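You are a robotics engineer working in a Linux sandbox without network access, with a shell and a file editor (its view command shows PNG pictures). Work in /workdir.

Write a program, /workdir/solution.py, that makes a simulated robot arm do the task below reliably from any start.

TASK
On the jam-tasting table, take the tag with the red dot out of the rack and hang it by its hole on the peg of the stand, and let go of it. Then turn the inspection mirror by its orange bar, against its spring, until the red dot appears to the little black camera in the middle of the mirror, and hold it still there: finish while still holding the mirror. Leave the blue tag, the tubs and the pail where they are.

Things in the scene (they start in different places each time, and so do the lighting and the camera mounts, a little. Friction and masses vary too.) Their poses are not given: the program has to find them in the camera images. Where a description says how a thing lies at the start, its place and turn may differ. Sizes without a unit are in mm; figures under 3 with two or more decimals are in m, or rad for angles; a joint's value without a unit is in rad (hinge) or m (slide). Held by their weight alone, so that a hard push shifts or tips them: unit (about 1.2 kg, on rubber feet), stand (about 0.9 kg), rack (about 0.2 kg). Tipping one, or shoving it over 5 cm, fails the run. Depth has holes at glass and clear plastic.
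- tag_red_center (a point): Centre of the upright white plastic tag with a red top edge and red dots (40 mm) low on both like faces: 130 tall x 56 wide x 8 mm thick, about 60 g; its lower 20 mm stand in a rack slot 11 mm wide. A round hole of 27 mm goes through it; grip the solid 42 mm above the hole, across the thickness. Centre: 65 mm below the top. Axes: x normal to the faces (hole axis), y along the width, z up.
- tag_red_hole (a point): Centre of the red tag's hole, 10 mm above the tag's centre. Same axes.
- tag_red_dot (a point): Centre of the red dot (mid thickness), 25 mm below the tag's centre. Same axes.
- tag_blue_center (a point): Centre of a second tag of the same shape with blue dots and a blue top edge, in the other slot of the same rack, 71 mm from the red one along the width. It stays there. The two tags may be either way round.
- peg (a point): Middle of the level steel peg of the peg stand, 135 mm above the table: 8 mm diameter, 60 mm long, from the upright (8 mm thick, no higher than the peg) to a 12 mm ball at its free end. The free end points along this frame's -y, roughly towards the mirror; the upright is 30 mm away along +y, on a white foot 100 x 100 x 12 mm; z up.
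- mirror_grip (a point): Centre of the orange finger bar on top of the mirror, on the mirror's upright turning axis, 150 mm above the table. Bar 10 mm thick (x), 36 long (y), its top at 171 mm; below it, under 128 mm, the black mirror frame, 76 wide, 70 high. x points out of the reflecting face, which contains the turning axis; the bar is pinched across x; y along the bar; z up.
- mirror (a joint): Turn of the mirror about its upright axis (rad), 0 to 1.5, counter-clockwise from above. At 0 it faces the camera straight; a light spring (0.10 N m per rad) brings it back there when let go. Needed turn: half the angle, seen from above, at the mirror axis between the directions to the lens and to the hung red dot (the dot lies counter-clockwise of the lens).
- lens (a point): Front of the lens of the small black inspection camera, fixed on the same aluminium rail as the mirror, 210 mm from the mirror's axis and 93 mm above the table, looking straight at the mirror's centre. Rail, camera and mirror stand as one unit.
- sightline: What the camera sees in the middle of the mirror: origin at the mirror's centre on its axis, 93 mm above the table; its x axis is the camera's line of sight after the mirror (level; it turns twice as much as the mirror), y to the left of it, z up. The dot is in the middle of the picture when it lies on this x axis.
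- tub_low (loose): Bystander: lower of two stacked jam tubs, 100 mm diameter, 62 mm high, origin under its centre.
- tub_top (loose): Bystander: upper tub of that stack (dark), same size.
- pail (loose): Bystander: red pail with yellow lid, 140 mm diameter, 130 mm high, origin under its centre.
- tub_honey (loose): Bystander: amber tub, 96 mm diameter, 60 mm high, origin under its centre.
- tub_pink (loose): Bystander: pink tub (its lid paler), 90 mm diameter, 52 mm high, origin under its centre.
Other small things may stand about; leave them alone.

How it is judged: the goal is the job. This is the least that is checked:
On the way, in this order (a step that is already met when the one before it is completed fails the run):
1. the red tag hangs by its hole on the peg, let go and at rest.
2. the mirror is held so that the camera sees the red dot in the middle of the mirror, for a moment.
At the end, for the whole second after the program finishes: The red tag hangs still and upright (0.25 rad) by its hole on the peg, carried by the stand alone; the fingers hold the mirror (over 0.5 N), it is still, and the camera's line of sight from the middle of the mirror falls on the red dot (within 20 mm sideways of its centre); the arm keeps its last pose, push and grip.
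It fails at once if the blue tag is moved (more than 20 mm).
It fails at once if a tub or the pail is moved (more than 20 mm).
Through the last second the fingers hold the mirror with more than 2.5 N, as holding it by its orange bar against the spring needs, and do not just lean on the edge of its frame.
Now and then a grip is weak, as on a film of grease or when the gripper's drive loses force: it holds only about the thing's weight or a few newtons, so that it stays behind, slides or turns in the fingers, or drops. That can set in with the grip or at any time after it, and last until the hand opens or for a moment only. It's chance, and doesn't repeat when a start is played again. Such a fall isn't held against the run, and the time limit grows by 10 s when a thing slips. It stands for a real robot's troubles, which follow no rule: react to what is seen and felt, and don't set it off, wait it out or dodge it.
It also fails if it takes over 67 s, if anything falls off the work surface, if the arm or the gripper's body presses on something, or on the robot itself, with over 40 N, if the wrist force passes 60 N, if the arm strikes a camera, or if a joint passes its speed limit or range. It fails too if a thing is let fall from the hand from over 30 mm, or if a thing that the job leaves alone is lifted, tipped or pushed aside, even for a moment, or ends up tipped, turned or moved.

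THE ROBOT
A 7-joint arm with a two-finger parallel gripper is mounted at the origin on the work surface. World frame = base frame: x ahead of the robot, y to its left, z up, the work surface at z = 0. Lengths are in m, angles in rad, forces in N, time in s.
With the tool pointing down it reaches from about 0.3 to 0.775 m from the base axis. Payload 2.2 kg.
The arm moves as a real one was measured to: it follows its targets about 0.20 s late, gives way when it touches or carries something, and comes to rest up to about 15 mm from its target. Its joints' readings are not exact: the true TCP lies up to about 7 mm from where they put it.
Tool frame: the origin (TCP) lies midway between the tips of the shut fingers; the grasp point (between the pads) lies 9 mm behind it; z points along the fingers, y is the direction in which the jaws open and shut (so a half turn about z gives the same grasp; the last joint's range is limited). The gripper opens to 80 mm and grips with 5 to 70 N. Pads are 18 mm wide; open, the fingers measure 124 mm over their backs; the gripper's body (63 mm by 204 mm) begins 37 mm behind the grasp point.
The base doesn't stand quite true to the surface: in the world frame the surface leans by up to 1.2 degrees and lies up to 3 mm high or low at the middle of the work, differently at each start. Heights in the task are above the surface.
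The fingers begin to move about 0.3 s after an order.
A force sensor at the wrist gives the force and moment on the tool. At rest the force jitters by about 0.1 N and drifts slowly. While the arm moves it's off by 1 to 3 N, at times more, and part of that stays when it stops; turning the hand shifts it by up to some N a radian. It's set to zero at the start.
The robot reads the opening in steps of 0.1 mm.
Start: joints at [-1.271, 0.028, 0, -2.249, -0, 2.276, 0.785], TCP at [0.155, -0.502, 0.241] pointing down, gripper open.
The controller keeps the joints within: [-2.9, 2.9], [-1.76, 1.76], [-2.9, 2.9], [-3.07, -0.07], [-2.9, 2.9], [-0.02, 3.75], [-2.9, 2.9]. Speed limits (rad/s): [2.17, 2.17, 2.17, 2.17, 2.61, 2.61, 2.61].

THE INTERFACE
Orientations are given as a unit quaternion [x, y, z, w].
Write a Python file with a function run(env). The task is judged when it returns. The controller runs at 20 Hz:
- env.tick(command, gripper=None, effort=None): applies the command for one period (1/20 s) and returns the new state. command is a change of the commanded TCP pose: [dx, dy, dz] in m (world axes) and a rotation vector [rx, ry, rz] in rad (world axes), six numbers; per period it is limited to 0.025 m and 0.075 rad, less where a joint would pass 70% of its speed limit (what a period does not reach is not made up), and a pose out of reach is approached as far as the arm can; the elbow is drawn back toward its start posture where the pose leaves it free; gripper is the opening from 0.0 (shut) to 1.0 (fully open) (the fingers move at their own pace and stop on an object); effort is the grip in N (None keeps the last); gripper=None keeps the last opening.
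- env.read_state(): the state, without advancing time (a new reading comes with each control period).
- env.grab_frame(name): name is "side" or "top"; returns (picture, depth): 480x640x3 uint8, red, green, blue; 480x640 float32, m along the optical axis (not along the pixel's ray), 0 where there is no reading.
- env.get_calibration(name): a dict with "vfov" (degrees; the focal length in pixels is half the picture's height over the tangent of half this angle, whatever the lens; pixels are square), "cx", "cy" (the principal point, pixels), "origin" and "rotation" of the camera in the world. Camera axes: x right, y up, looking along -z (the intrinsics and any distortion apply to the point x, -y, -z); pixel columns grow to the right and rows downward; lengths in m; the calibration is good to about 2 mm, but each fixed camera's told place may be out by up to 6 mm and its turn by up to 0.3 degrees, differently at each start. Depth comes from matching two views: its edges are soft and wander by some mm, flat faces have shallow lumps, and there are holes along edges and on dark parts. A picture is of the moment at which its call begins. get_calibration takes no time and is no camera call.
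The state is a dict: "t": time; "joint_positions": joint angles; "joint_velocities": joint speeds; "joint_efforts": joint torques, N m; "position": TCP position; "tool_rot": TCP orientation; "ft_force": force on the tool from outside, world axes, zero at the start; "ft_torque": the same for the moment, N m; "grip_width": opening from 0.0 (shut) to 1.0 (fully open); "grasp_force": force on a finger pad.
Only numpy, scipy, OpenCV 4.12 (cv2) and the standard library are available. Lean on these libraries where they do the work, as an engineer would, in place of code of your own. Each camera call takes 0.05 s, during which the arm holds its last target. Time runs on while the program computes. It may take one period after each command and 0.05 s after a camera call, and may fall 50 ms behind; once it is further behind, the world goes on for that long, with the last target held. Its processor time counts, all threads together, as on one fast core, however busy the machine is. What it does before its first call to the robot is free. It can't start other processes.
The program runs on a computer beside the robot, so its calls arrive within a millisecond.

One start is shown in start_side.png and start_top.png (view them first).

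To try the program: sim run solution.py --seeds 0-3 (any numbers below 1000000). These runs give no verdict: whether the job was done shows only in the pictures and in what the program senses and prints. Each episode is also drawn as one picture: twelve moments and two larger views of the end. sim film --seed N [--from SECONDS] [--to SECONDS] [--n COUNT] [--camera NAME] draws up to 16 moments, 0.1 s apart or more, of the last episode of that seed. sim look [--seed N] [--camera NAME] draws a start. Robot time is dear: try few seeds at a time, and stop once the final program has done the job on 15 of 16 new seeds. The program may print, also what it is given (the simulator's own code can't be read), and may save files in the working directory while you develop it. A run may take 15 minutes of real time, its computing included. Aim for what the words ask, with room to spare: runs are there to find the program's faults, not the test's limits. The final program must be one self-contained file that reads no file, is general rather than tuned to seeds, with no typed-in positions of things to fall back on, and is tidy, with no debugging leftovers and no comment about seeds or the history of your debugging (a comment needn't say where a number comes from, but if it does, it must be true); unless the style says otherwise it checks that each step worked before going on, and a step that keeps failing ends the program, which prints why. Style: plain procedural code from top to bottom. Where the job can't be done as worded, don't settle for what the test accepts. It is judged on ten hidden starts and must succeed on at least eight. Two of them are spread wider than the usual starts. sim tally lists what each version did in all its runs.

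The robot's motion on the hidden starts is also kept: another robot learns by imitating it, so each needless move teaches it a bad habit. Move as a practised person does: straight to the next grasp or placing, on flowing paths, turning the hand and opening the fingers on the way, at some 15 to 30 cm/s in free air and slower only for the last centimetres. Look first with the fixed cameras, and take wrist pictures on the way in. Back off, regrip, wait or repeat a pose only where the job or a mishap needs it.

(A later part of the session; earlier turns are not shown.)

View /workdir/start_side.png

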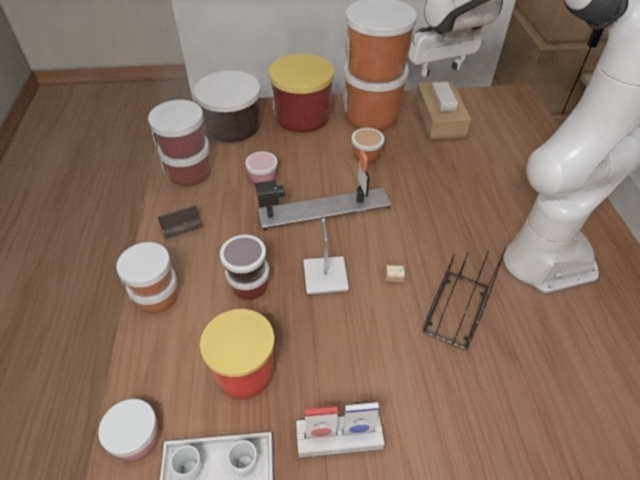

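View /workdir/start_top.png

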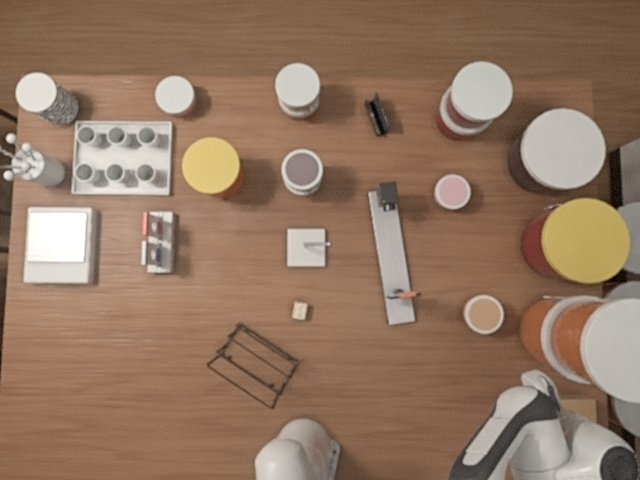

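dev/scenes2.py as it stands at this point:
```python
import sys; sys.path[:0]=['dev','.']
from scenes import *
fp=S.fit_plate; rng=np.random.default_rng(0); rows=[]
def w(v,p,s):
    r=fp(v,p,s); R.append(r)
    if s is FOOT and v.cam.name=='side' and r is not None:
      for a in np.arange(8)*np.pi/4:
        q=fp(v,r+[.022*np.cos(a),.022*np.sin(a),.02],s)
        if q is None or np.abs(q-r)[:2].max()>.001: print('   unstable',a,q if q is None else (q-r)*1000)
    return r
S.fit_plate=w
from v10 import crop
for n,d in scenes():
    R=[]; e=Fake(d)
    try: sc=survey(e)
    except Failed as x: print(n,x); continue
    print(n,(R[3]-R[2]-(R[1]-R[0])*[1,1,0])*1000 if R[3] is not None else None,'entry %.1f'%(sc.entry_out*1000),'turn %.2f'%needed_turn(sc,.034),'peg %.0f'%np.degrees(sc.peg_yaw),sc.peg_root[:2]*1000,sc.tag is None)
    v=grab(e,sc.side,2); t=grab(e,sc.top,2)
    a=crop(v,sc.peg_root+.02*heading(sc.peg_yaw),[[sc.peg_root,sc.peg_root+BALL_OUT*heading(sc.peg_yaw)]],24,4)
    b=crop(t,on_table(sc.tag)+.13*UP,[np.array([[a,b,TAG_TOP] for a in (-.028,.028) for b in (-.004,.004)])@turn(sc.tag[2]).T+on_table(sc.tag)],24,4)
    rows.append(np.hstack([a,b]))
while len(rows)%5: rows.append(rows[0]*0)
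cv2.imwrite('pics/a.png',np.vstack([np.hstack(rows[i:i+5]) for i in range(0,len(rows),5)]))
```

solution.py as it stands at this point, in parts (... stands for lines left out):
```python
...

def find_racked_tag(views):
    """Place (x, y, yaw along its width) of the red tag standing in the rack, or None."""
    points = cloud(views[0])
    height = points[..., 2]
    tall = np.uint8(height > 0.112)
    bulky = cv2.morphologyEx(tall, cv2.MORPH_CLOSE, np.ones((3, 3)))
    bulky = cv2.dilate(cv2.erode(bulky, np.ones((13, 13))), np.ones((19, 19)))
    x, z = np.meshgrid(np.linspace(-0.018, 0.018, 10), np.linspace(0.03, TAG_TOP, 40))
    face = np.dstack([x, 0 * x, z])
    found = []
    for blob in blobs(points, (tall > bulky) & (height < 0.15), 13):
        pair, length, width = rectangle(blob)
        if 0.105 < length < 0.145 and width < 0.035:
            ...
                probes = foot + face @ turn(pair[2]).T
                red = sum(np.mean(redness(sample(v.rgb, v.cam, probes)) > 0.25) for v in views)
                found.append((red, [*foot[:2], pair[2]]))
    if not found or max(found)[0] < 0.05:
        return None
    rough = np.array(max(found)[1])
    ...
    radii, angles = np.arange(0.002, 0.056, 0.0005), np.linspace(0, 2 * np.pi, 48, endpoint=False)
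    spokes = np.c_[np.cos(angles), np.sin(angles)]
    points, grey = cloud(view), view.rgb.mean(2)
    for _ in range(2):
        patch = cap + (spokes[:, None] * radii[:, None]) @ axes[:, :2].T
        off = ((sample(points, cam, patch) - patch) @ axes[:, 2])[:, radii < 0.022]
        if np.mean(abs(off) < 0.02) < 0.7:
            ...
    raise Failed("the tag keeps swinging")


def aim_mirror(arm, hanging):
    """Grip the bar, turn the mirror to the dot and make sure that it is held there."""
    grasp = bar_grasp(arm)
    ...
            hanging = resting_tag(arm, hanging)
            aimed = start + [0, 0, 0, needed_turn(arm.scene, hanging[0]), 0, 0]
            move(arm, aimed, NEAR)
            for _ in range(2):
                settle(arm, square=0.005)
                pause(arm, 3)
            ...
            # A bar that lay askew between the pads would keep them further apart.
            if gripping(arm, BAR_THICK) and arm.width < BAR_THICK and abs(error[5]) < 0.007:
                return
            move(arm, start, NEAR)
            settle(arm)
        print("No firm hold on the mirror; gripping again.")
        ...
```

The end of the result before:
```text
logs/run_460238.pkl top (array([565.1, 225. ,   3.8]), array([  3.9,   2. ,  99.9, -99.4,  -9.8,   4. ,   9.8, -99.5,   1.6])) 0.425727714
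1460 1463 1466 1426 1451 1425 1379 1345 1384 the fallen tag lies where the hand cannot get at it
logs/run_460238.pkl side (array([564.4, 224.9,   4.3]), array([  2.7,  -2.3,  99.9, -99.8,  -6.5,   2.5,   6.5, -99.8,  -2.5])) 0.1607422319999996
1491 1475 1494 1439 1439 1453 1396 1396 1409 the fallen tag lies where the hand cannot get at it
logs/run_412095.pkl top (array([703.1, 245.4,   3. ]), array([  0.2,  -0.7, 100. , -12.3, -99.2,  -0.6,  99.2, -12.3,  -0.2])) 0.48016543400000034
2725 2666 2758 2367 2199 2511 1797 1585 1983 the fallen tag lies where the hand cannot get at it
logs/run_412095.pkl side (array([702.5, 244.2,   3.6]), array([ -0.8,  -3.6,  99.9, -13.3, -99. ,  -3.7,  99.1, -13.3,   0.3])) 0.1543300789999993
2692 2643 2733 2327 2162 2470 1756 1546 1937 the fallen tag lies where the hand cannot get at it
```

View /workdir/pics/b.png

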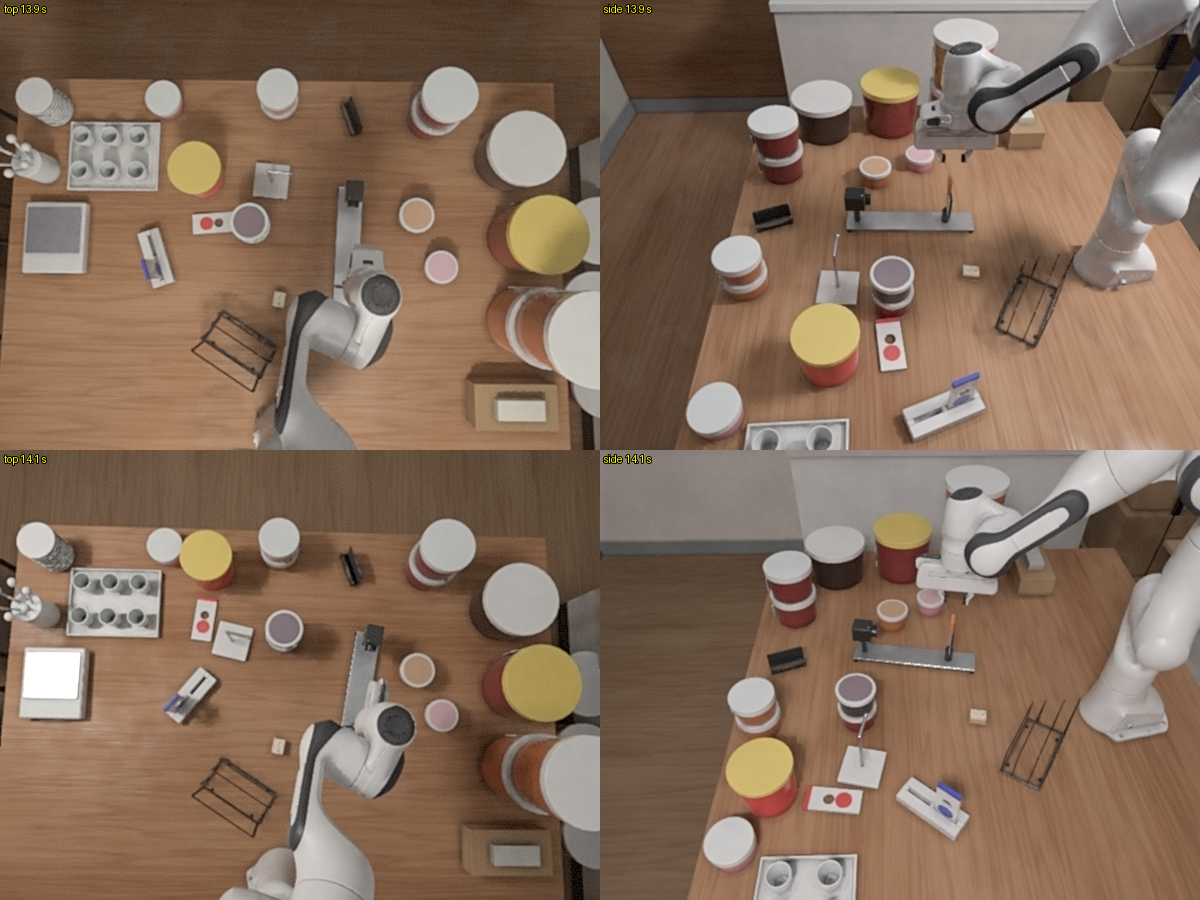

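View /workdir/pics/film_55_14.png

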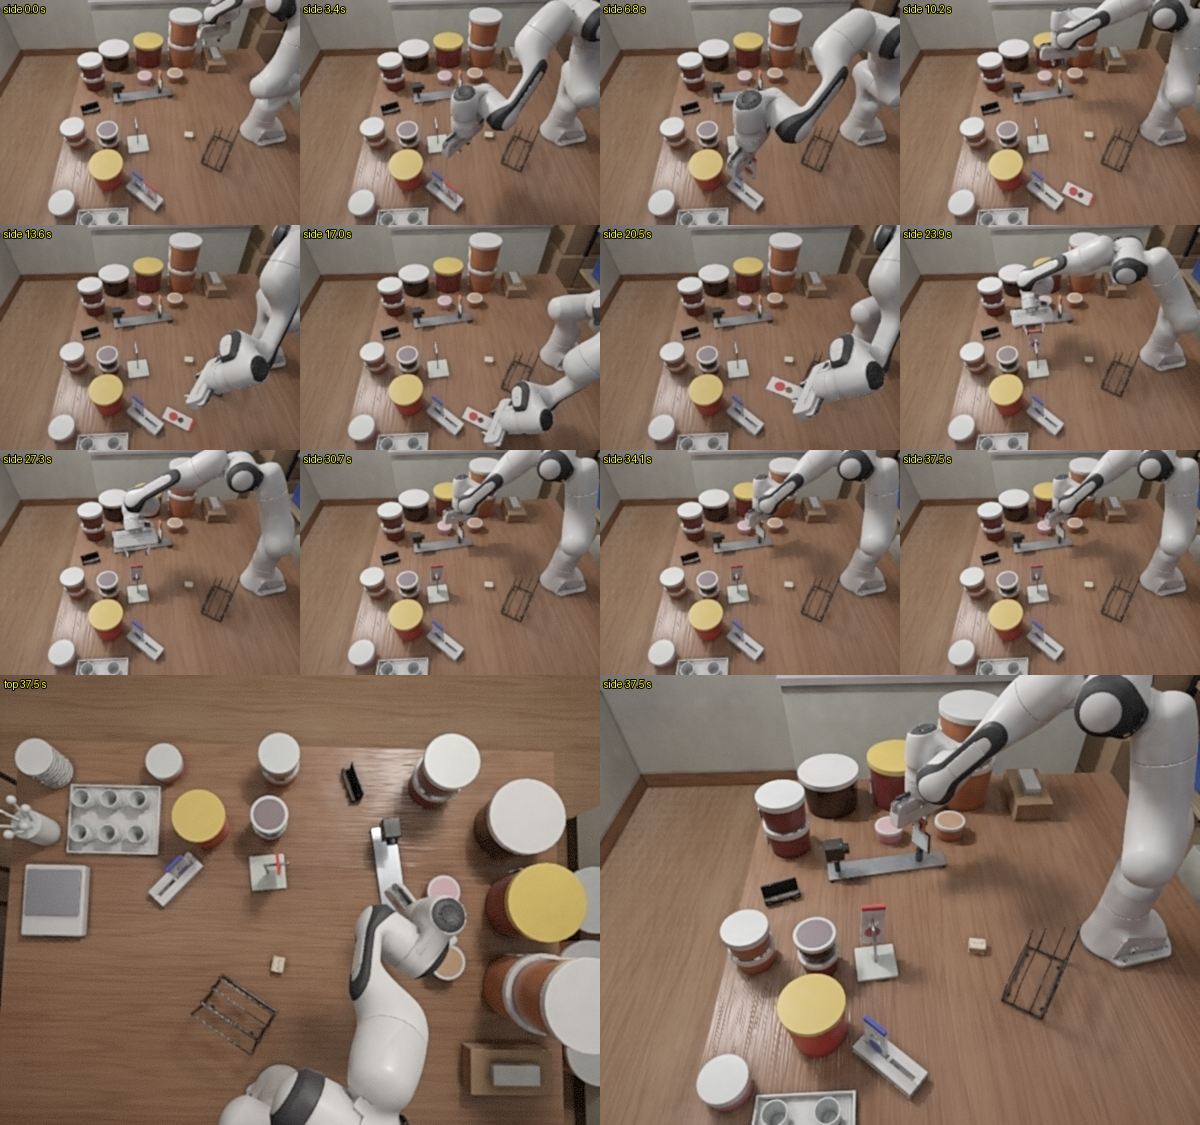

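```bash
cd /workdir; python3 - <<'E'
import re
s=open('/workdir/solution.py').read()
s=re.sub(r'\n *print\("(wrist|hole|landed|hung|end)",[^\n]*','',s)
a=s.index("    found = []\n    for blob in blobs(points, (tall"); b=s.index("    if not found or max(found)")
s=s[:a]+'''    clouds = [cloud(view) for view in views]

    def red_share(probes):
        return sum(np.mean((redness(sample(view.rgb, view.cam, probes)) > 0.25)
                           & (np.linalg.norm(sample(seen, view.cam, probes) - probes, axis=2) < 0.03))
                   for view, seen in zip(views, clouds))

    found = []
    for blob in blobs(points, (tall > bulky) & (height < 0.15), 13):
        row, length, width = rectangle(blob)
        if 0.04 < length < 0.15 and width < 0.035:
            for end in (-1, 1):
                foot = on_table(row) + end * (length / 2 - 0.026) * heading(row[2])
                found.append((red_share(foot + face @ turn(row[2]).T), [*foot[:2], row[2]]))
'''+s[b:]
s=s.replace('''    points = cloud(views[0])
    height = points[..., 2]
    tall =''','''    clouds = [cloud(view) for view in views]
    points, height = clouds[0], clouds[0][..., 2]
    tall =''').replace('''    face = np.dstack([x, 0 * x, z])
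    clouds = [cloud(view) for view in views]
''','''    face = np.dstack([x, 0 * x, z])
''')
a=s.index("            for _ in range(2):\n                settle(arm, square"); b=s.index("            move(arm, start, NEAR)")
s=s[:a]+'''            if holds_mirror(arm):
                return
'''+s[b:]
s=s.replace('''def aim_mirror''','''def holds_mirror(arm):
    """Let the turn finish; True once the bar has been held firmly at the goal for a while."""
    steady = 0
    for _ in range(50):
        tick(arm)
        on_aim = abs(twist(arm.goal, arm.position, arm.rotation)[5]) < 0.005
        # A bar that lay askew between the pads would keep them further apart.
        square = gripping(arm, BAR_THICK) and arm.width < BAR_THICK
        steady = steady + 1 if on_aim and square else 0
        if steady == 7:
            return True
    return False


def aim_mirror''')
open('/workdir/solution.py','w').write(s)
E
python3 dev/scenes2.py | awk '{print $NF}' | sort | uniq -c; cat solution.py; awk 'length>100' solution.py
```

View /workdir/pics/a.png

```text
     45 False
"""Hang the red tag on the peg, then turn the mirror until its camera sees the red dot.

All places are in the table frame: the world frame levelled so that the table is z = 0.
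A hand pose is (x, y, z, yaw, pitch, lean) of the TCP, all angles zero when pointing down:
pitch tips the line of the jaws, lean turns the hand about that line.
"""
from types import SimpleNamespace

import cv2
import numpy as np
from scipy import ndimage
from scipy.optimize import least_squares
from scipy.spatial.transform import Rotation

cv2.setNumThreads(1)

UP = np.array([0.0, 0.0, 1.0])
DOWNWARD = Rotation.from_rotvec([np.pi, 0, 0])
PIVOT = np.array([0.5, 0.0, 0.0])   # the table frame is levelled about this point

# Sizes of the things (m).
FOOT = (0.100, 0.100, 0.012)
RAIL = (0.356, 0.070, 0.012)
AXIS_ON_RAIL = -0.099               # mirror axis, from the middle of the rail
PEG_HEIGHT, BALL_OUT, HANG_OUT = 0.135, 0.062, 0.034
TAG_WIDTH, TAG_THICK, TAG_TOP = 0.056, 0.008, 0.134
TOP_TO_HOLE, HOLE_TO_DOT, DOT_TO_END = 0.055, 0.035, 0.040
DOT_RADIUS, HOLE_PLAY = 0.020, 0.0095
BAR_THICK, BAR_TOP = 0.010, 0.171

# The arm: modified DH rows (a, d, quarter turns), and its servo as fitted to recorded motion.
LINKS = [(0, 0.333, 0), (0, 0, -1), (0, 0.316, 1), (0.0825, 0, 1),
         (-0.0825, 0.384, -1), (0, 0, 1), (0.088, 0, 1)]
JOINT_STIFFNESS = np.diag([48, 32, 63, 25, 36, 23, 11])
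JOINT_DAMPING = np.diag([5.9, 8.1, 7.9, 6.2, 4.1, 2.2, 1.4])
JOINT_FRICTION = np.array([0.77, 1.13, 0.42, 0.80, 1.14, 0.58, 0.41])
TOOL_STIFFNESS = np.diag([360, 360, 360, 14, 14, 14])
TOOL_DAMPING = np.diag([34, 34, 34, 2, 2, 2])
FLANGE = 0.112                                # where the tool's stiffness acts, behind the TCP
YAW_EXCESS = 0.0085   # of the hand's read yaw over its true one, measured at the mirror's stop
WRIST_CAP = np.array([0.002, 0.0025, -0.291])   # dark disc on the wrist, from the TCP
CAP_RADIUS, CAP_SLANT, CAP_DOME = 0.0332, 0.2, 0.0035
DT = 0.05
BLEND = np.hanning(12)[1:-1] / np.hanning(12).sum()   # rounds the corners of a path

FAST, NEAR, SLOW = 0.28, 0.14, 0.055   # m/s
TURN_RATE = 0.9                        # rad/s
GRIP_DEPTH = 0.029                     # fingertips below the top of the tag or bar
JAWS_READY, JAWS_MAX = 0.040, 0.080
GRIP_FORCE = 40.0
CARRY_HEIGHT = 0.168                   # of the tag's lower end, clear of peg, tags and tubs
CARRY_RISE = CARRY_HEIGHT + HOLE_TO_DOT + DOT_TO_END - PEG_HEIGHT   # of its hole over the peg
TRIES = 4


class Failed(Exception):
    """A step cannot be done."""


# ---------------------------------------------------------------- geometry

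def wrap(angle, period=2 * np.pi):
    return (angle + period / 2) % period - period / 2


def heading(yaw):
    return np.array([np.cos(yaw), np.sin(yaw), 0.0])


def turn(yaw):
    return Rotation.from_rotvec(yaw * UP).as_matrix()


def on_table(place):
    return np.array([place[0], place[1], 0.0])


def bearing(vector):
    return np.arctan2(vector[1], vector[0])


def attitude(pose):
    return Rotation.from_euler("ZXY", pose[3:]) * DOWNWARD


def angles_of(rotation):
    return (rotation * DOWNWARD.inv()).as_euler("ZXY")


def shifted(pose, step):
    return pose + np.r_[step, 0, 0, 0]


# ---------------------------------------------------------------- cameras

def make_camera(env, name):
    cal = env.get_calibration(name)
    focal = 240 / np.tan(np.radians(cal["vfov"]) / 2)
    v, u = np.mgrid[:480, :640].astype(np.float32)
    rays = np.dstack([(u - cal["cx"]) / focal, (cal["cy"] - v) / focal, -np.ones_like(u)])
    return SimpleNamespace(name=name, focal=focal, centre=np.array([cal["cx"], cal["cy"]]),
                           rays=np.float32(rays), origin=np.array(cal["origin"]),
                           axes=Rotation.from_quat(cal["rotation"]).as_matrix())


def move_camera(cam, rotation, source, target):
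    """Correct a camera's mount so that what it saw at source it now sees at target."""
    cam.origin = rotation @ (cam.origin - source) + target
    cam.axes = rotation @ cam.axes


def grab(env, cam, count=1):
    """A view: the mean picture and depth of some frames."""
    pictures, depths = zip(*[env.grab_frame(cam.name) for _ in range(count)])
    readings = sum(np.float32(d > 0) for d in depths)
    depth = sum(depths) / np.where(readings > 0, readings, np.float32(np.nan))
    return SimpleNamespace(cam=cam, rgb=sum(np.float32(p) for p in pictures) / count, depth=depth)


def cloud(view):
    cam = view.cam
    return cv2.transform(cam.rays * view.depth[..., None], np.c_[cam.axes, cam.origin])


def sample(image, cam, points):
    """The image's values where a 2-D array of points appears; NaN outside the picture."""
    local = (points - cam.origin) @ cam.axes
    pixels = cam.centre + cam.focal * local[..., :2] / local[..., 2:] * [-1, 1]
    return cv2.remap(image, np.float32(pixels), None, cv2.INTER_LINEAR, borderValue=[np.nan] * 3)


def redness(rgb):
    red, green, blue = np.moveaxis(rgb, -1, 0)
    return np.nan_to_num((red - green - 1.5 * abs(green - blue)) / (red + 10))


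def blobs(points, mask, bridge):
    """The points of each patch of the mask, gaps of `bridge` pixels being closed."""
    joined = cv2.dilate(np.uint8(mask), np.ones((bridge, bridge)))
    _, labels, boxes, _ = cv2.connectedComponentsWithStats(joined)
    for label, (x, y, w, h, area) in enumerate(boxes):
        if label and area > 50 + bridge ** 2:
            box = np.s_[y:y + h, x:x + w]
            yield points[box][(labels[box] == label) & mask[box]]


def rectangle(points):
    """Place (x, y, yaw), length and width of the tightest rectangle around the points."""
    (x, y), sides, degrees = cv2.minAreaRect(np.float32(points[:, :2] * 1000))
    yaw = np.radians(degrees + 90 * (sides[1] > sides[0]))
    return np.array([x / 1000, y / 1000, yaw]), max(sides) / 1000, min(sides) / 1000


# ---------------------------------------------------------------- finding the things

def fit_table(view):
    """Rotation and middle point of the table as one camera sees it."""
    p = cloud(view)[::4, ::4].reshape(-1, 3) - PIVOT
    p = p[(abs(p) < [0.35, 0.55, 0.03]).all(1)]
    terms = np.c_[p[:, :2], np.ones(len(p))]
    keep = np.ones(len(p), bool)
    for tolerance in (0.010, 0.006, 0.004, 0.004):
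        plane = np.linalg.lstsq(terms[keep], p[keep, 2], rcond=None)[0]
        keep = abs(terms @ plane - p[:, 2]) < tolerance
    return Rotation.from_rotvec([plane[1], -plane[0], 0]), PIVOT + plane[2] * UP


def find_stand_and_rail(view):
    """Rough places of the stand's foot (yaw along the peg) and the rail (yaw to the lens)."""
    points = cloud(view)
    height = points[..., 2]
    high = points[(height > 0.105) & (height < 0.18)]
    paleness = view.rgb[..., 2] / (view.rgb[..., 0] + 1)
    pale = paleness > 1.2 * np.median(paleness[abs(height) < 0.004])
    plates = np.uint8(pale & (height > 0.005) & (height < 0.02))
    plates = cv2.morphologyEx(cv2.medianBlur(plates, 3), cv2.MORPH_OPEN, np.ones((5, 5)))
    stands, rails = [], []
    for blob in blobs(points, (plates > 0) & np.isfinite(height), 9):
        place, length, width = rectangle(blob)
        if abs(length - FOOT[0]) < 0.02 and abs(width - FOOT[1]) < 0.03:
            for yaw in place[2] + np.arange(4) * np.pi / 2:
                p = (high - on_table(place)) @ turn(yaw)
                peg = (abs(p - [0.04, 0, 0.125]) < [0.025, 0.012, 0.025]).all(1)
                stands.append((peg.sum(), [*place[:2], wrap(yaw)]))
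        elif length > 0.15 and abs(width - RAIL[1]) < 0.025:
            p = (high - on_table(place)) @ turn(place[2])
            bar = (abs(p - [0, 0, 0.165]) < [length / 2 + 0.05, 0.03, 0.02]).all(1)
            if bar.any():
                along = np.median(p[bar, 0])
                middle = on_table(place) + (along + np.sign(along) * AXIS_ON_RAIL) * heading(place[2])
                rails.append((len(blob), [*middle[:2], wrap(place[2] + np.pi * (along > 0))]))
    if not stands or max(stands)[0] < 3:
        raise Failed("the peg stand is not to be seen")
    if not rails:
        raise Failed("the mirror's rail is not to be seen")
    return np.array(max(stands)[1]), np.array(max(rails)[1])


def fit_plate(view, place, size):
    """Refine the place of a pale plate from the edges of its top face."""
    along, half = np.linspace(-0.42, 0.42, 24), np.full(24, 0.5)
    rim = np.r_[np.c_[half, along], np.c_[-half, along], np.c_[along, half], np.c_[along, -half]]
    rim = np.c_[rim * size[:2], np.full(len(rim), size[2])]
    outward = np.repeat([[1, 0, 0], [-1, 0, 0], [0, 1, 0], [0, -1, 0]], 24, axis=0)
    blue, height = view.rgb[..., 2].copy(), cloud(view)[..., 2].copy()

    def outline(q):
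        return on_table(q) + rim @ turn(q[2]).T

    for reach in (0.030, 0.012, 0.005):
        points, normals = outline(place), outward @ turn(place[2]).T
        steps = np.arange(-reach, reach, 0.0005)
        probes = points[:, None] + steps[:, None] * normals[:, None]
        profile = sample(blue, view.cam, probes)
        drop = np.nan_to_num(-ndimage.gaussian_filter1d(profile, 2.5, order=1, mode="nearest"))
        weight = np.maximum(drop - 0.7 * drop.max(1, keepdims=True), 0) + 1e-9
        weight *= abs(steps - steps[drop.argmax(1), None]) < 0.003
        edge = points + normals * (weight @ steps / weight.sum(1))[:, None]
        # Leave out faint and hidden edges, and those that merge with the plate's own side.
        to_camera = view.cam.origin - on_table(place)
        use = (drop.max(1) > 1.5) & ~(sample(height, view.cam, probes) > 0.03).any(1)
        use &= normals @ to_camera < 0.3 * to_camera[2]
        start = place

        def misfit(q):
            return 1000 * np.r_[((outline(q) - edge) * normals).sum(1)[use], 0.02 * (q - start)]

        fit = least_squares(misfit, start, loss="cauchy", f_scale=120 * reach, x_scale="jac", ftol=1e-3)
        place = fit.x
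    return place if np.sum(abs(fit.fun) < 1.5) > 24 else None


def find_racked_tag(views):
    """Place (x, y, yaw along its width) of the red tag standing in the rack, or None."""
    clouds = [cloud(view) for view in views]
    points, height = clouds[0], clouds[0][..., 2]
    tall = np.uint8(height > 0.112)
    bulky = cv2.morphologyEx(tall, cv2.MORPH_CLOSE, np.ones((3, 3)))
    bulky = cv2.dilate(cv2.erode(bulky, np.ones((13, 13))), np.ones((19, 19)))
    x, z = np.meshgrid(np.linspace(-0.018, 0.018, 10), np.linspace(0.03, TAG_TOP, 40))
    face = np.dstack([x, 0 * x, z])

    def red_share(probes):
        return sum(np.mean((redness(sample(view.rgb, view.cam, probes)) > 0.25)
                           & (np.linalg.norm(sample(seen, view.cam, probes) - probes, axis=2) < 0.03))
                   for view, seen in zip(views, clouds))

    found = []
    for blob in blobs(points, (tall > bulky) & (height < 0.15), 13):
        row, length, width = rectangle(blob)
        if 0.04 < length < 0.15 and width < 0.035:
            for end in (-1, 1):
                foot = on_table(row) + end * (length / 2 - 0.026) * heading(row[2])
                found.append((red_share(foot + face @ turn(row[2]).T), [*foot[:2], row[2]]))
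    if not found or max(found)[0] < 0.05:
        return None
    rough = np.array(max(found)[1])

    # The red top edge gives a finer place than depth does.
    x, y = np.meshgrid(np.arange(-0.038, 0.0385, 0.001), np.arange(-0.014, 0.0145, 0.001))
    patch = on_table(rough) + np.dstack([x, y, 0 * x + TAG_TOP - 0.003]) @ turn(rough[2]).T
    places = []
    for view in views:
        red = redness(sample(view.rgb, view.cam, patch))
        labels, _ = ndimage.label(red > max(0.22, 0.55 * red.max()))
        edge = labels == np.bincount(labels.ravel(), labels.ravel() > 0).argmax()
        if labels.any() and 0.048 < np.ptp(x[edge]) < 0.064 and y[edge].std() < 0.005:
            dx, dy, x0, y0 = cv2.fitLine(np.float32(patch[edge][:, :2]), cv2.DIST_L2, 0, 0, 0).ravel()
            places.append([x0, y0, rough[2] + wrap(np.arctan2(dy, dx) - rough[2], np.pi)])
    return np.mean(places, axis=0) if places else rough


def survey(env):
    """Level both cameras on the table, make them agree, and find the things."""
    cams = [make_camera(env, name) for name in ("top", "side")]
    views = [grab(env, cam, 2) for cam in cams]
    slopes, middles = zip(*[fit_table(view) for view in views])
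    for cam, slope, middle in zip(cams, slopes, middles):
        move_camera(cam, slope.inv().as_matrix(), middle, PIVOT)

    stand, rail = find_stand_and_rail(views[0])
    stands = [fit_plate(view, stand, FOOT) for view in views]
    rail = fit_plate(views[0], rail, RAIL)
    if rail is None or any(place is None for place in stands):
        raise Failed("the edges of the stand or the rail cannot be made out")
    expected = rail + (stands[1] - stands[0]) * [1, 1, 0]
    from_side = fit_plate(views[1], expected, RAIL)
    agrees = from_side is not None and (abs(from_side - expected) < [0.01, 0.01, 0.025]).all()
    rails = [rail, from_side if agrees else expected]
    stand, rail = np.mean(stands, axis=0), np.mean(rails, axis=0)
    for cam, own_stand, own_rail in zip(cams, stands, rails):
        twist = wrap(bearing(rail - stand) - bearing(own_rail - own_stand)) + rail[2] - own_rail[2]
        move_camera(cam, turn(twist / 2), on_table(own_stand), on_table(stand))

    # Room for the tag to come down between the ball and whatever stands in front of it.
    p = (cloud(views[0]).reshape(-1, 3) - on_table(stand)) @ turn(stand[2])
    ahead = p[(p[:, 0] > BALL_OUT + 0.014) & (abs(p[:, 1]) < 0.034) & (p[:, 2] > 0.05), 0]
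    room = np.sort(np.r_[ahead, [1.0] * 4])[3] - BALL_OUT - 0.006

    return SimpleNamespace(
        top=cams[0], side=cams[1], slope=Rotation.concatenate(slopes).mean(),
        middle=np.mean(middles, axis=0), tag=find_racked_tag(views),
        peg_root=on_table(stand) + PEG_HEIGHT * UP, peg_yaw=stand[2],
        entry_out=BALL_OUT + 0.006 + np.clip(room / 2, 0.009, 0.016),
        axis=on_table(rail) + AXIS_ON_RAIL * heading(rail[2]), rail_yaw=rail[2])


def find_tag(view, dot, axes, swing=0.6, visible=0.03):
    """Measure the red tag, expected with its dot and axes (normal, width, up) near those given.

    Its sides are in sight up to `visible` above the dot. Returns the dot's centre and the
    axes, turned about the normal by at most `swing`; None if the dot is not there.
    """
    cam, points = view.cam, cloud(view)
    normal = axes[:, 0] * np.sign(axes[:, 0] @ (cam.origin - dot))
    span = round(1000 * visible) + 40
    grid = np.arange(-span, span + 1) / 1000
    flat = np.dstack(np.meshgrid(grid, grid))
    face = dot + normal * TAG_THICK / 2 + flat @ axes[:, 1:].T

    # Depth on the red pixels tells where the face lies; their outline tells where the dot is.
    off = (sample(points, cam, face) - face) @ normal
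    red = (redness(sample(view.rgb, cam, face)) > 0.2) & (abs(off) < 0.02)
    if red.sum() < 400:
        return None
    face += np.median(off[red]) * normal
< truncated lines 328-586 >
...ick(arm)
        if gripping(arm, thickness):
            return True
    return False


def open_to(arm, width):
    """Open the fingers, and return once they are well clear of what they held."""
    clear = min(arm.width + 0.012, width - 0.002)
    arm.jaws = width
    for _ in range(30):
        tick(arm)
        if arm.width > clear:
            break


def reach_down(arm, grasp):
    """Bring the open fingers down astride an upright edge. False if they hit something."""
    arm.jaws = JAWS_READY
    if np.linalg.norm((grasp - arm.goal)[:2]) > 0.02:
        travel(arm, shifted(grasp, (GRIP_DEPTH + 0.06) * UP))
    move(arm, shifted(grasp, (GRIP_DEPTH + 0.01) * UP), NEAR)
    sight_wrist(arm)
    return feel_to(arm, grasp, 1.4 * SLOW, 7.0, near=0.005)


# ---------------------------------------------------------------- the tag

def make_grip(arm, hole, axes):
    """How the tag sits in the hand: its hole and axes in the tool frame, and the jaws' width."""
    inward = arm.rotation.inv()
    return SimpleNamespace(hole=inward.apply(hole - arm.position), axes=inward.as_matrix() @ axes,
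                           width=arm.width, by_faces=arm.width < TAG_WIDTH / 2)


def pick_from_rack(arm, place):
    """Grip the standing tag and lift it clear of the rack. Returns the grip, or None."""
    top = on_table(place) + TAG_TOP * UP
    grasp = np.r_[top - GRIP_DEPTH * UP, nearest_yaw(arm, place[2], top), 0, 0]
    for _ in range(TRIES):
        if not reach_down(arm, grasp):
            return None
        if not close_on(arm, TAG_THICK):
            print("No firm hold on the tag; gripping again.")
            open_to(arm, JAWS_READY)
            if not close_on(arm, TAG_THICK):
                return None
        grip = make_grip(arm, arm.position + (GRIP_DEPTH - TOP_TO_HOLE) * UP, turn(grasp[3] + np.pi / 2))
        rise_to(arm, grasp[2] + 0.02, 1.6 * SLOW)
        if rise_to(arm, CARRY_HEIGHT + grasp[2], 0.8 * FAST, lambda: dropped(arm, grip)):
            return grip
        if arm.position[2] > TAG_TOP + 0.04:
            return None
        print("The tag stayed in its slot; gripping again.")
        open_to(arm, JAWS_READY)
    return None


def crowding(obstacles, tip, tool, jaws):
    """How many obstacle points the hand would meet on its way down to this grasp."""
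    boxes = [(0.023, [0.015, jaws / 2 + 0.028, 0.023]), (0.078, [0.036, 0.110, 0.038]),
             (0.210, [0.065, 0.065, 0.100])]   # fingers, body, wrist: distance back, half sizes
    near = obstacles[np.linalg.norm(obstacles - tip, axis=1) < 0.35]
    p = (near - tip - np.arange(0, 0.16, 0.015)[:, None, None] * UP) @ tool
    inside = [(abs(p + [0, 0, back]) < half).all(2) for back, half in boxes]
    return np.any(inside, axis=(0, 1)).sum()


def pick_from_table(arm, dot, axes, points):
    """Grip the fallen tag, the hand leaning over its top end, and lift it. Returns the grip or None.

    Lying flat it is taken by its sides, standing on a long edge by its faces.
    """
    normal, width, along = axes.T
    flat = abs(normal[2]) > abs(width[2])
    jaw_line, upward = (width, normal) if flat else (normal, width)
    upward = upward * np.sign(upward[2])
    span, jaws = (TAG_WIDTH, JAWS_MAX) if flat else (TAG_THICK, JAWS_READY)
    own = (abs((points - dot) @ axes - [0, 0, 0.025]) < [0.016, 0.038, 0.075]).all(1)
    obstacles = points[~own & (points[:, 2] > 0.01) & (points[:, 2] < 0.2)]
    for lean, above_dot in [(a, b) for a in (0.65, 0.5, 0.35) for b in (0.070, 0.062, 0.078)]:
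        fingers = -np.cos(lean) * upward - np.sin(lean) * along
        tool = np.c_[np.cross(jaw_line, fingers), jaw_line, fingers]
        tip = dot + above_dot * along + (0.0 if flat else 0.002) * upward
        if upward[2] > 0.8 and crowding(obstacles, tip, tool, jaws) < 4:
            break
    else:
        raise Failed("the fallen tag lies where the hand cannot get at it")
    grasps = [np.r_[tip, angles_of(Rotation.from_matrix(tool * [flip, flip, 1]))] for flip in (1, -1)]
    yaw = nearest_yaw(arm, grasps[0][3], tip)
    grasp = min(grasps, key=lambda pose: abs(wrap(pose[3] - yaw)))
    grasp[3] = yaw

    arm.jaws = jaws
    travel(arm, np.r_[tip[:2], 0.22, grasp[3:]])
    move(arm, np.r_[tip[:2], 0.19, grasp[3:]], NEAR)
    if not feel_to(arm, shifted(grasp, 0.025 * UP), NEAR, 6.0, near=0.02):
        return None
    if not feel_to(arm, grasp, 0.6 * SLOW, 3.0, along=UP):   # the fingertips touch the table
        move(arm, shifted(arm.goal, 0.001 * UP), SLOW)
    if not close_on(arm, span):
        return None
    grip = make_grip(arm, dot + HOLE_TO_DOT * along, axes)
    rise_to(arm, arm.goal[2] + 0.02, 1.6 * SLOW)
    return grip if rise_to(arm, CARRY_HEIGHT + 0.1, 0.8 * FAST, lambda: dropped(arm, grip)) else None


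def dropped(arm, grip):
    return arm.width < grip.width - 0.004


def hanging_pose(arm, grip, out, rise=0.0):
    """The hand pose that holds the tag upright, its hole `out` along the peg and `rise` above."""
    scene = arm.scene
    hole = scene.peg_root + out * heading(scene.peg_yaw) + rise * UP
    options = []
    for facing in (scene.peg_yaw, scene.peg_yaw + np.pi):
        rotation = Rotation.from_matrix(turn(facing) @ grip.axes.T)
        angles = angles_of(rotation)
        angles[0] = nearest_yaw(arm, angles[0], hole, period=2 * np.pi)
        # A leaning hand must keep off the stand, and should not stretch the arm.
        awkward = max(-rotation.apply(UP) @ heading(yaw) for yaw in (scene.peg_yaw + np.pi, bearing(hole))) > 0.45
        options.append((abs(angles[0] - arm.goal[3]) + 10 * awkward,
                        np.r_[hole - rotation.apply(grip.hole), angles]))
    return min(options, key=lambda option: option[0])[1]


def carry_to_peg(arm, grip):
    """Carry the tag over the stand and measure on the way how it sits in the hand."""
    scene, out = arm.scene, heading(arm.scene.peg_yaw)
    shown = hanging_pose(arm, grip, scene.entry_out, CARRY_RISE)
    if grip.by_faces:
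        # The hand's body would hide the dot, so the tag trails behind, tipped to the camera.
        shown = shifted(shown, -0.06 * out)
        sight = scene.side.origin - shown[:3] + 0.06 * UP
        tip = np.arctan2(sight[2], -sight @ out) - 0.6
        shown[4] += tip * np.sign(heading(shown[3] + np.pi / 2) @ -out)
    way = on_table(shown - arm.goal)
    slow_part = way * min(0.05 / np.linalg.norm(way), 0.5)
    for pose, speed in ((shifted(shown, -slow_part), FAST), (shown, NEAR)):
        if not move(arm, pose, speed, lambda: dropped(arm, grip)):
            return False
    for _ in range(TRIES):
        view, position, rotation = look(arm, scene.side)
        axes = rotation.as_matrix() @ grip.axes
        seen = find_tag(view, position + rotation.apply(grip.hole) - HOLE_TO_DOT * axes[:, 2], axes)
        if seen:
            dot, axes = seen
            measured = make_grip(arm, dot + HOLE_TO_DOT * axes[:, 2], axes)
            grip.hole = measured.hole
            if measured.axes[:, 2] @ grip.axes[:, 2] < np.cos(0.05):
                grip.axes = measured.axes
            return True
        settle(arm)
        if dropped(arm, grip):
            return False
    raise Failed("the tag in the hand cannot be made out")


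def hang_tag(arm, grip):
    """Thread the tag on the peg and let go. False if it has left the fingers before that."""
    entry = arm.scene.entry_out
    for _ in range(TRIES):
        if not carry_to_peg(arm, grip):
            return False
        move(arm, hanging_pose(arm, grip, entry, CARRY_RISE), 0.8 * NEAR)
        move(arm, hanging_pose(arm, grip, entry, CARRY_RISE - 0.02), 0.7 * NEAR)
        if dropped(arm, grip):
            return False
        facing, threaded = hanging_pose(arm, grip, entry), hanging_pose(arm, grip, HANG_OUT)
        if feel_to(arm, facing, NEAR, 4.5, near=0.004):
            if feel_to(arm, threaded, SLOW, 2.5, near=0.008):
                # Lower the tag until the peg is felt to take its weight.
                if not feel_to(arm, shifted(threaded, -(HOLE_PLAY + 0.007) * UP), 0.02, 1.0, along=UP):
                    open_to(arm, JAWS_READY if grip.by_faces else JAWS_MAX)
                    return True
                move(arm, threaded, SLOW)
            if dropped(arm, grip):
                return False
            move(arm, facing, SLOW)
            settle(arm, 0.004)
        print("The hole missed the peg; looking again.")
        rise_to(arm, hanging_pose(arm, grip, entry, CARRY_RISE)[2])
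    raise Failed("the tag will not go on the peg")


def hanging_tag(arm):
    """How far out along the peg the tag hangs and how far its top edge is aside; or None."""
    scene = arm.scene
    axes, view = turn(scene.peg_yaw), look(arm, scene.side)[0]
    top = TOP_TO_HOLE - HOLE_PLAY
    p = (cloud(view)[::2].reshape(-1, 3) - scene.peg_root) @ axes
    upper_part = p[(abs(p - [BALL_OUT / 2, 0, 0.026]) < [0.036, 0.024, 0.012]).all(1)]
    if len(upper_part) < 25:
        return None
    out = np.median(upper_part[:, 0]) + TAG_THICK / 2
    aside, rise = np.meshgrid(np.arange(-0.05, 0.0505, 0.001), np.arange(-0.012, 0.0125, 0.001))
    patch = scene.peg_root + np.dstack([out + 0 * aside, aside, rise + top]) @ axes.T
    on_tag = ~(np.linalg.norm(sample(cloud(view), view.cam, patch) - patch, axis=2) > 0.1)
    edge = (redness(sample(view.rgb, view.cam, patch)) > 0.25) & on_tag
    return (out, aside[edge].mean()) if edge.sum() > 150 else None


def pick_up_again(arm):
    """After a mishap, find the tag and pick it up. Returns the grip, or None."""
    views = [grab(arm.env, cam, 3) for cam in (arm.scene.top, arm.scene.side)]
    place = find_racked_tag(views)
    if place is not None:
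        return pick_from_rack(arm, place)
    found = [(abs(seen[1][:, 0] @ view.cam.axes[:, 2]), seen)
             for view in views if (seen := find_fallen_tag(view))]
    if not found:
        raise Failed("the red tag is lost from sight")
    seen = max(found, key=lambda option: option[0])[1]   # from the camera that faces it best
    return pick_from_table(arm, *seen, cloud(views[0]).reshape(-1, 3))


# ---------------------------------------------------------------- the mirror

def needed_turn(scene, out):
    """The mirror's turn that shows the lens a dot hanging `out` along the peg."""
    dot = scene.peg_root + out * heading(scene.peg_yaw)
    return wrap(bearing(dot - scene.axis) - scene.rail_yaw) / 2


def bar_grasp(arm):
    scene = arm.scene
    place = scene.axis + (BAR_TOP - GRIP_DEPTH) * UP
    yaw = nearest_yaw(arm, scene.rail_yaw + np.pi / 2, place, needed_turn(scene, HANG_OUT))
    return np.r_[place, yaw, 0, 0]


def resting_tag(arm, hanging):
    """Watch the tag until it hangs as it did at the look before."""
    for _ in range(30):
        before, hanging = hanging, hanging_tag(arm)
        if hanging is None:
            raise Failed("the tag no longer hangs on the peg")
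        if abs(hanging[1] - before[1]) < 0.002:
            return hanging
        pause(arm, 4)
    raise Failed("the tag keeps swinging")


def holds_mirror(arm):
    """Let the turn finish; True once the bar has been held firmly at the goal for a while."""
    steady = 0
    for _ in range(50):
        tick(arm)
        on_aim = abs(twist(arm.goal, arm.position, arm.rotation)[5]) < 0.005
        # A bar that lay askew between the pads would keep them further apart.
        square = gripping(arm, BAR_THICK) and arm.width < BAR_THICK
        steady = steady + 1 if on_aim and square else 0
        if steady == 7:
            return True
    return False


def aim_mirror(arm, hanging):
    """Grip the bar, turn the mirror to the dot and make sure that it is held there."""
    grasp = bar_grasp(arm)
    for _ in range(TRIES):
        if not reach_down(arm, grasp):
            print("The fingers hit the mirror; coming down again.")
            continue
        if close_on(arm, BAR_THICK):
            halt(arm)   # stay where the bar has drawn the hand
            start = np.r_[arm.goal[:3], grasp[3:]]
            hanging = resting_tag(arm, hanging)
            aimed = start + [0, 0, 0, needed_turn(arm.scene, hanging[0]), 0, 0]
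            move(arm, aimed, NEAR)
            if holds_mirror(arm):
                return
            move(arm, start, NEAR)
            settle(arm)
        print("No firm hold on the mirror; gripping again.")
        open_to(arm, JAWS_READY)
    raise Failed("the mirror cannot be held on the dot")


# ---------------------------------------------------------------- the job

def run(env):
    try:
        scene = survey(env)
        if scene.tag is None:
            raise Failed("the red tag is not to be seen in the rack")
        arm = make_arm(env, scene)
        for attempt in range(TRIES):
            grip = pick_up_again(arm) if attempt else pick_from_rack(arm, scene.tag)
            if not (grip and hang_tag(arm, grip)):
                print("The tag is not in the hand; looking for it.")
                open_to(arm, JAWS_MAX if arm.width > JAWS_READY else JAWS_READY)

            # Above the mirror the arm is also out of the cameras' way to rack and stand.
            rise_to(arm, max(arm.goal[2] + 0.05, 0.21))
            arm.jaws = JAWS_READY
            travel(arm, shifted(bar_grasp(arm), (GRIP_DEPTH + 0.06) * UP))
            hanging = hanging_tag(arm)
            if hanging is None:
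                settle(arm, 0.005)
                hanging = hanging_tag(arm)
            if hanging is not None:
                break
        else:
            raise Failed("the tag could not be hung")
        aim_mirror(arm, hanging)
        print("The tag hangs on the peg and the mirror is held on its dot.")
    except Failed as why:
        print("Gave up:", why)
                middle = on_table(place) + (along + np.sign(along) * AXIS_ON_RAIL) * heading(place[2])
        fit = least_squares(misfit, start, loss="cauchy", f_scale=120 * reach, x_scale="jac", ftol=1e-3)
                           & (np.linalg.norm(sample(seen, view.cam, probes) - probes, axis=2) < 0.03))
            dx, dy, x0, y0 = cv2.fitLine(np.float32(patch[edge][:, :2]), cv2.DIST_L2, 0, 0, 0).ravel()
    arm.rotation = Rotation.from_rotvec(-YAW_EXCESS * UP) * level * Rotation.from_quat(state["tool_rot"])
    if np.mean(abs(fit.fun) < 2) > 0.5 and abs(fit.x[2] - CAP_RADIUS) < 0.004 and np.linalg.norm(eye) < 0.02:
        grip = make_grip(arm, arm.position + (GRIP_DEPTH - TOP_TO_HOLE) * UP, turn(grasp[3] + np.pi / 2))
    """Grip the fallen tag, the hand leaning over its top end, and lift it. Returns the grip or None.
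    grasps = [np.r_[tip, angles_of(Rotation.from_matrix(tool * [flip, flip, 1]))] for flip in (1, -1)]
    return grip if rise_to(arm, CARRY_HEIGHT + 0.1, 0.8 * FAST, lambda: dropped(arm, grip)) else None
        awkward = max(-rotation.apply(UP) @ heading(yaw) for yaw in (scene.peg_yaw + np.pi, bearing(hole))) > 0.45
                if not feel_to(arm, shifted(threaded, -(HOLE_PLAY + 0.007) * UP), 0.02, 1.0, along=UP):
```

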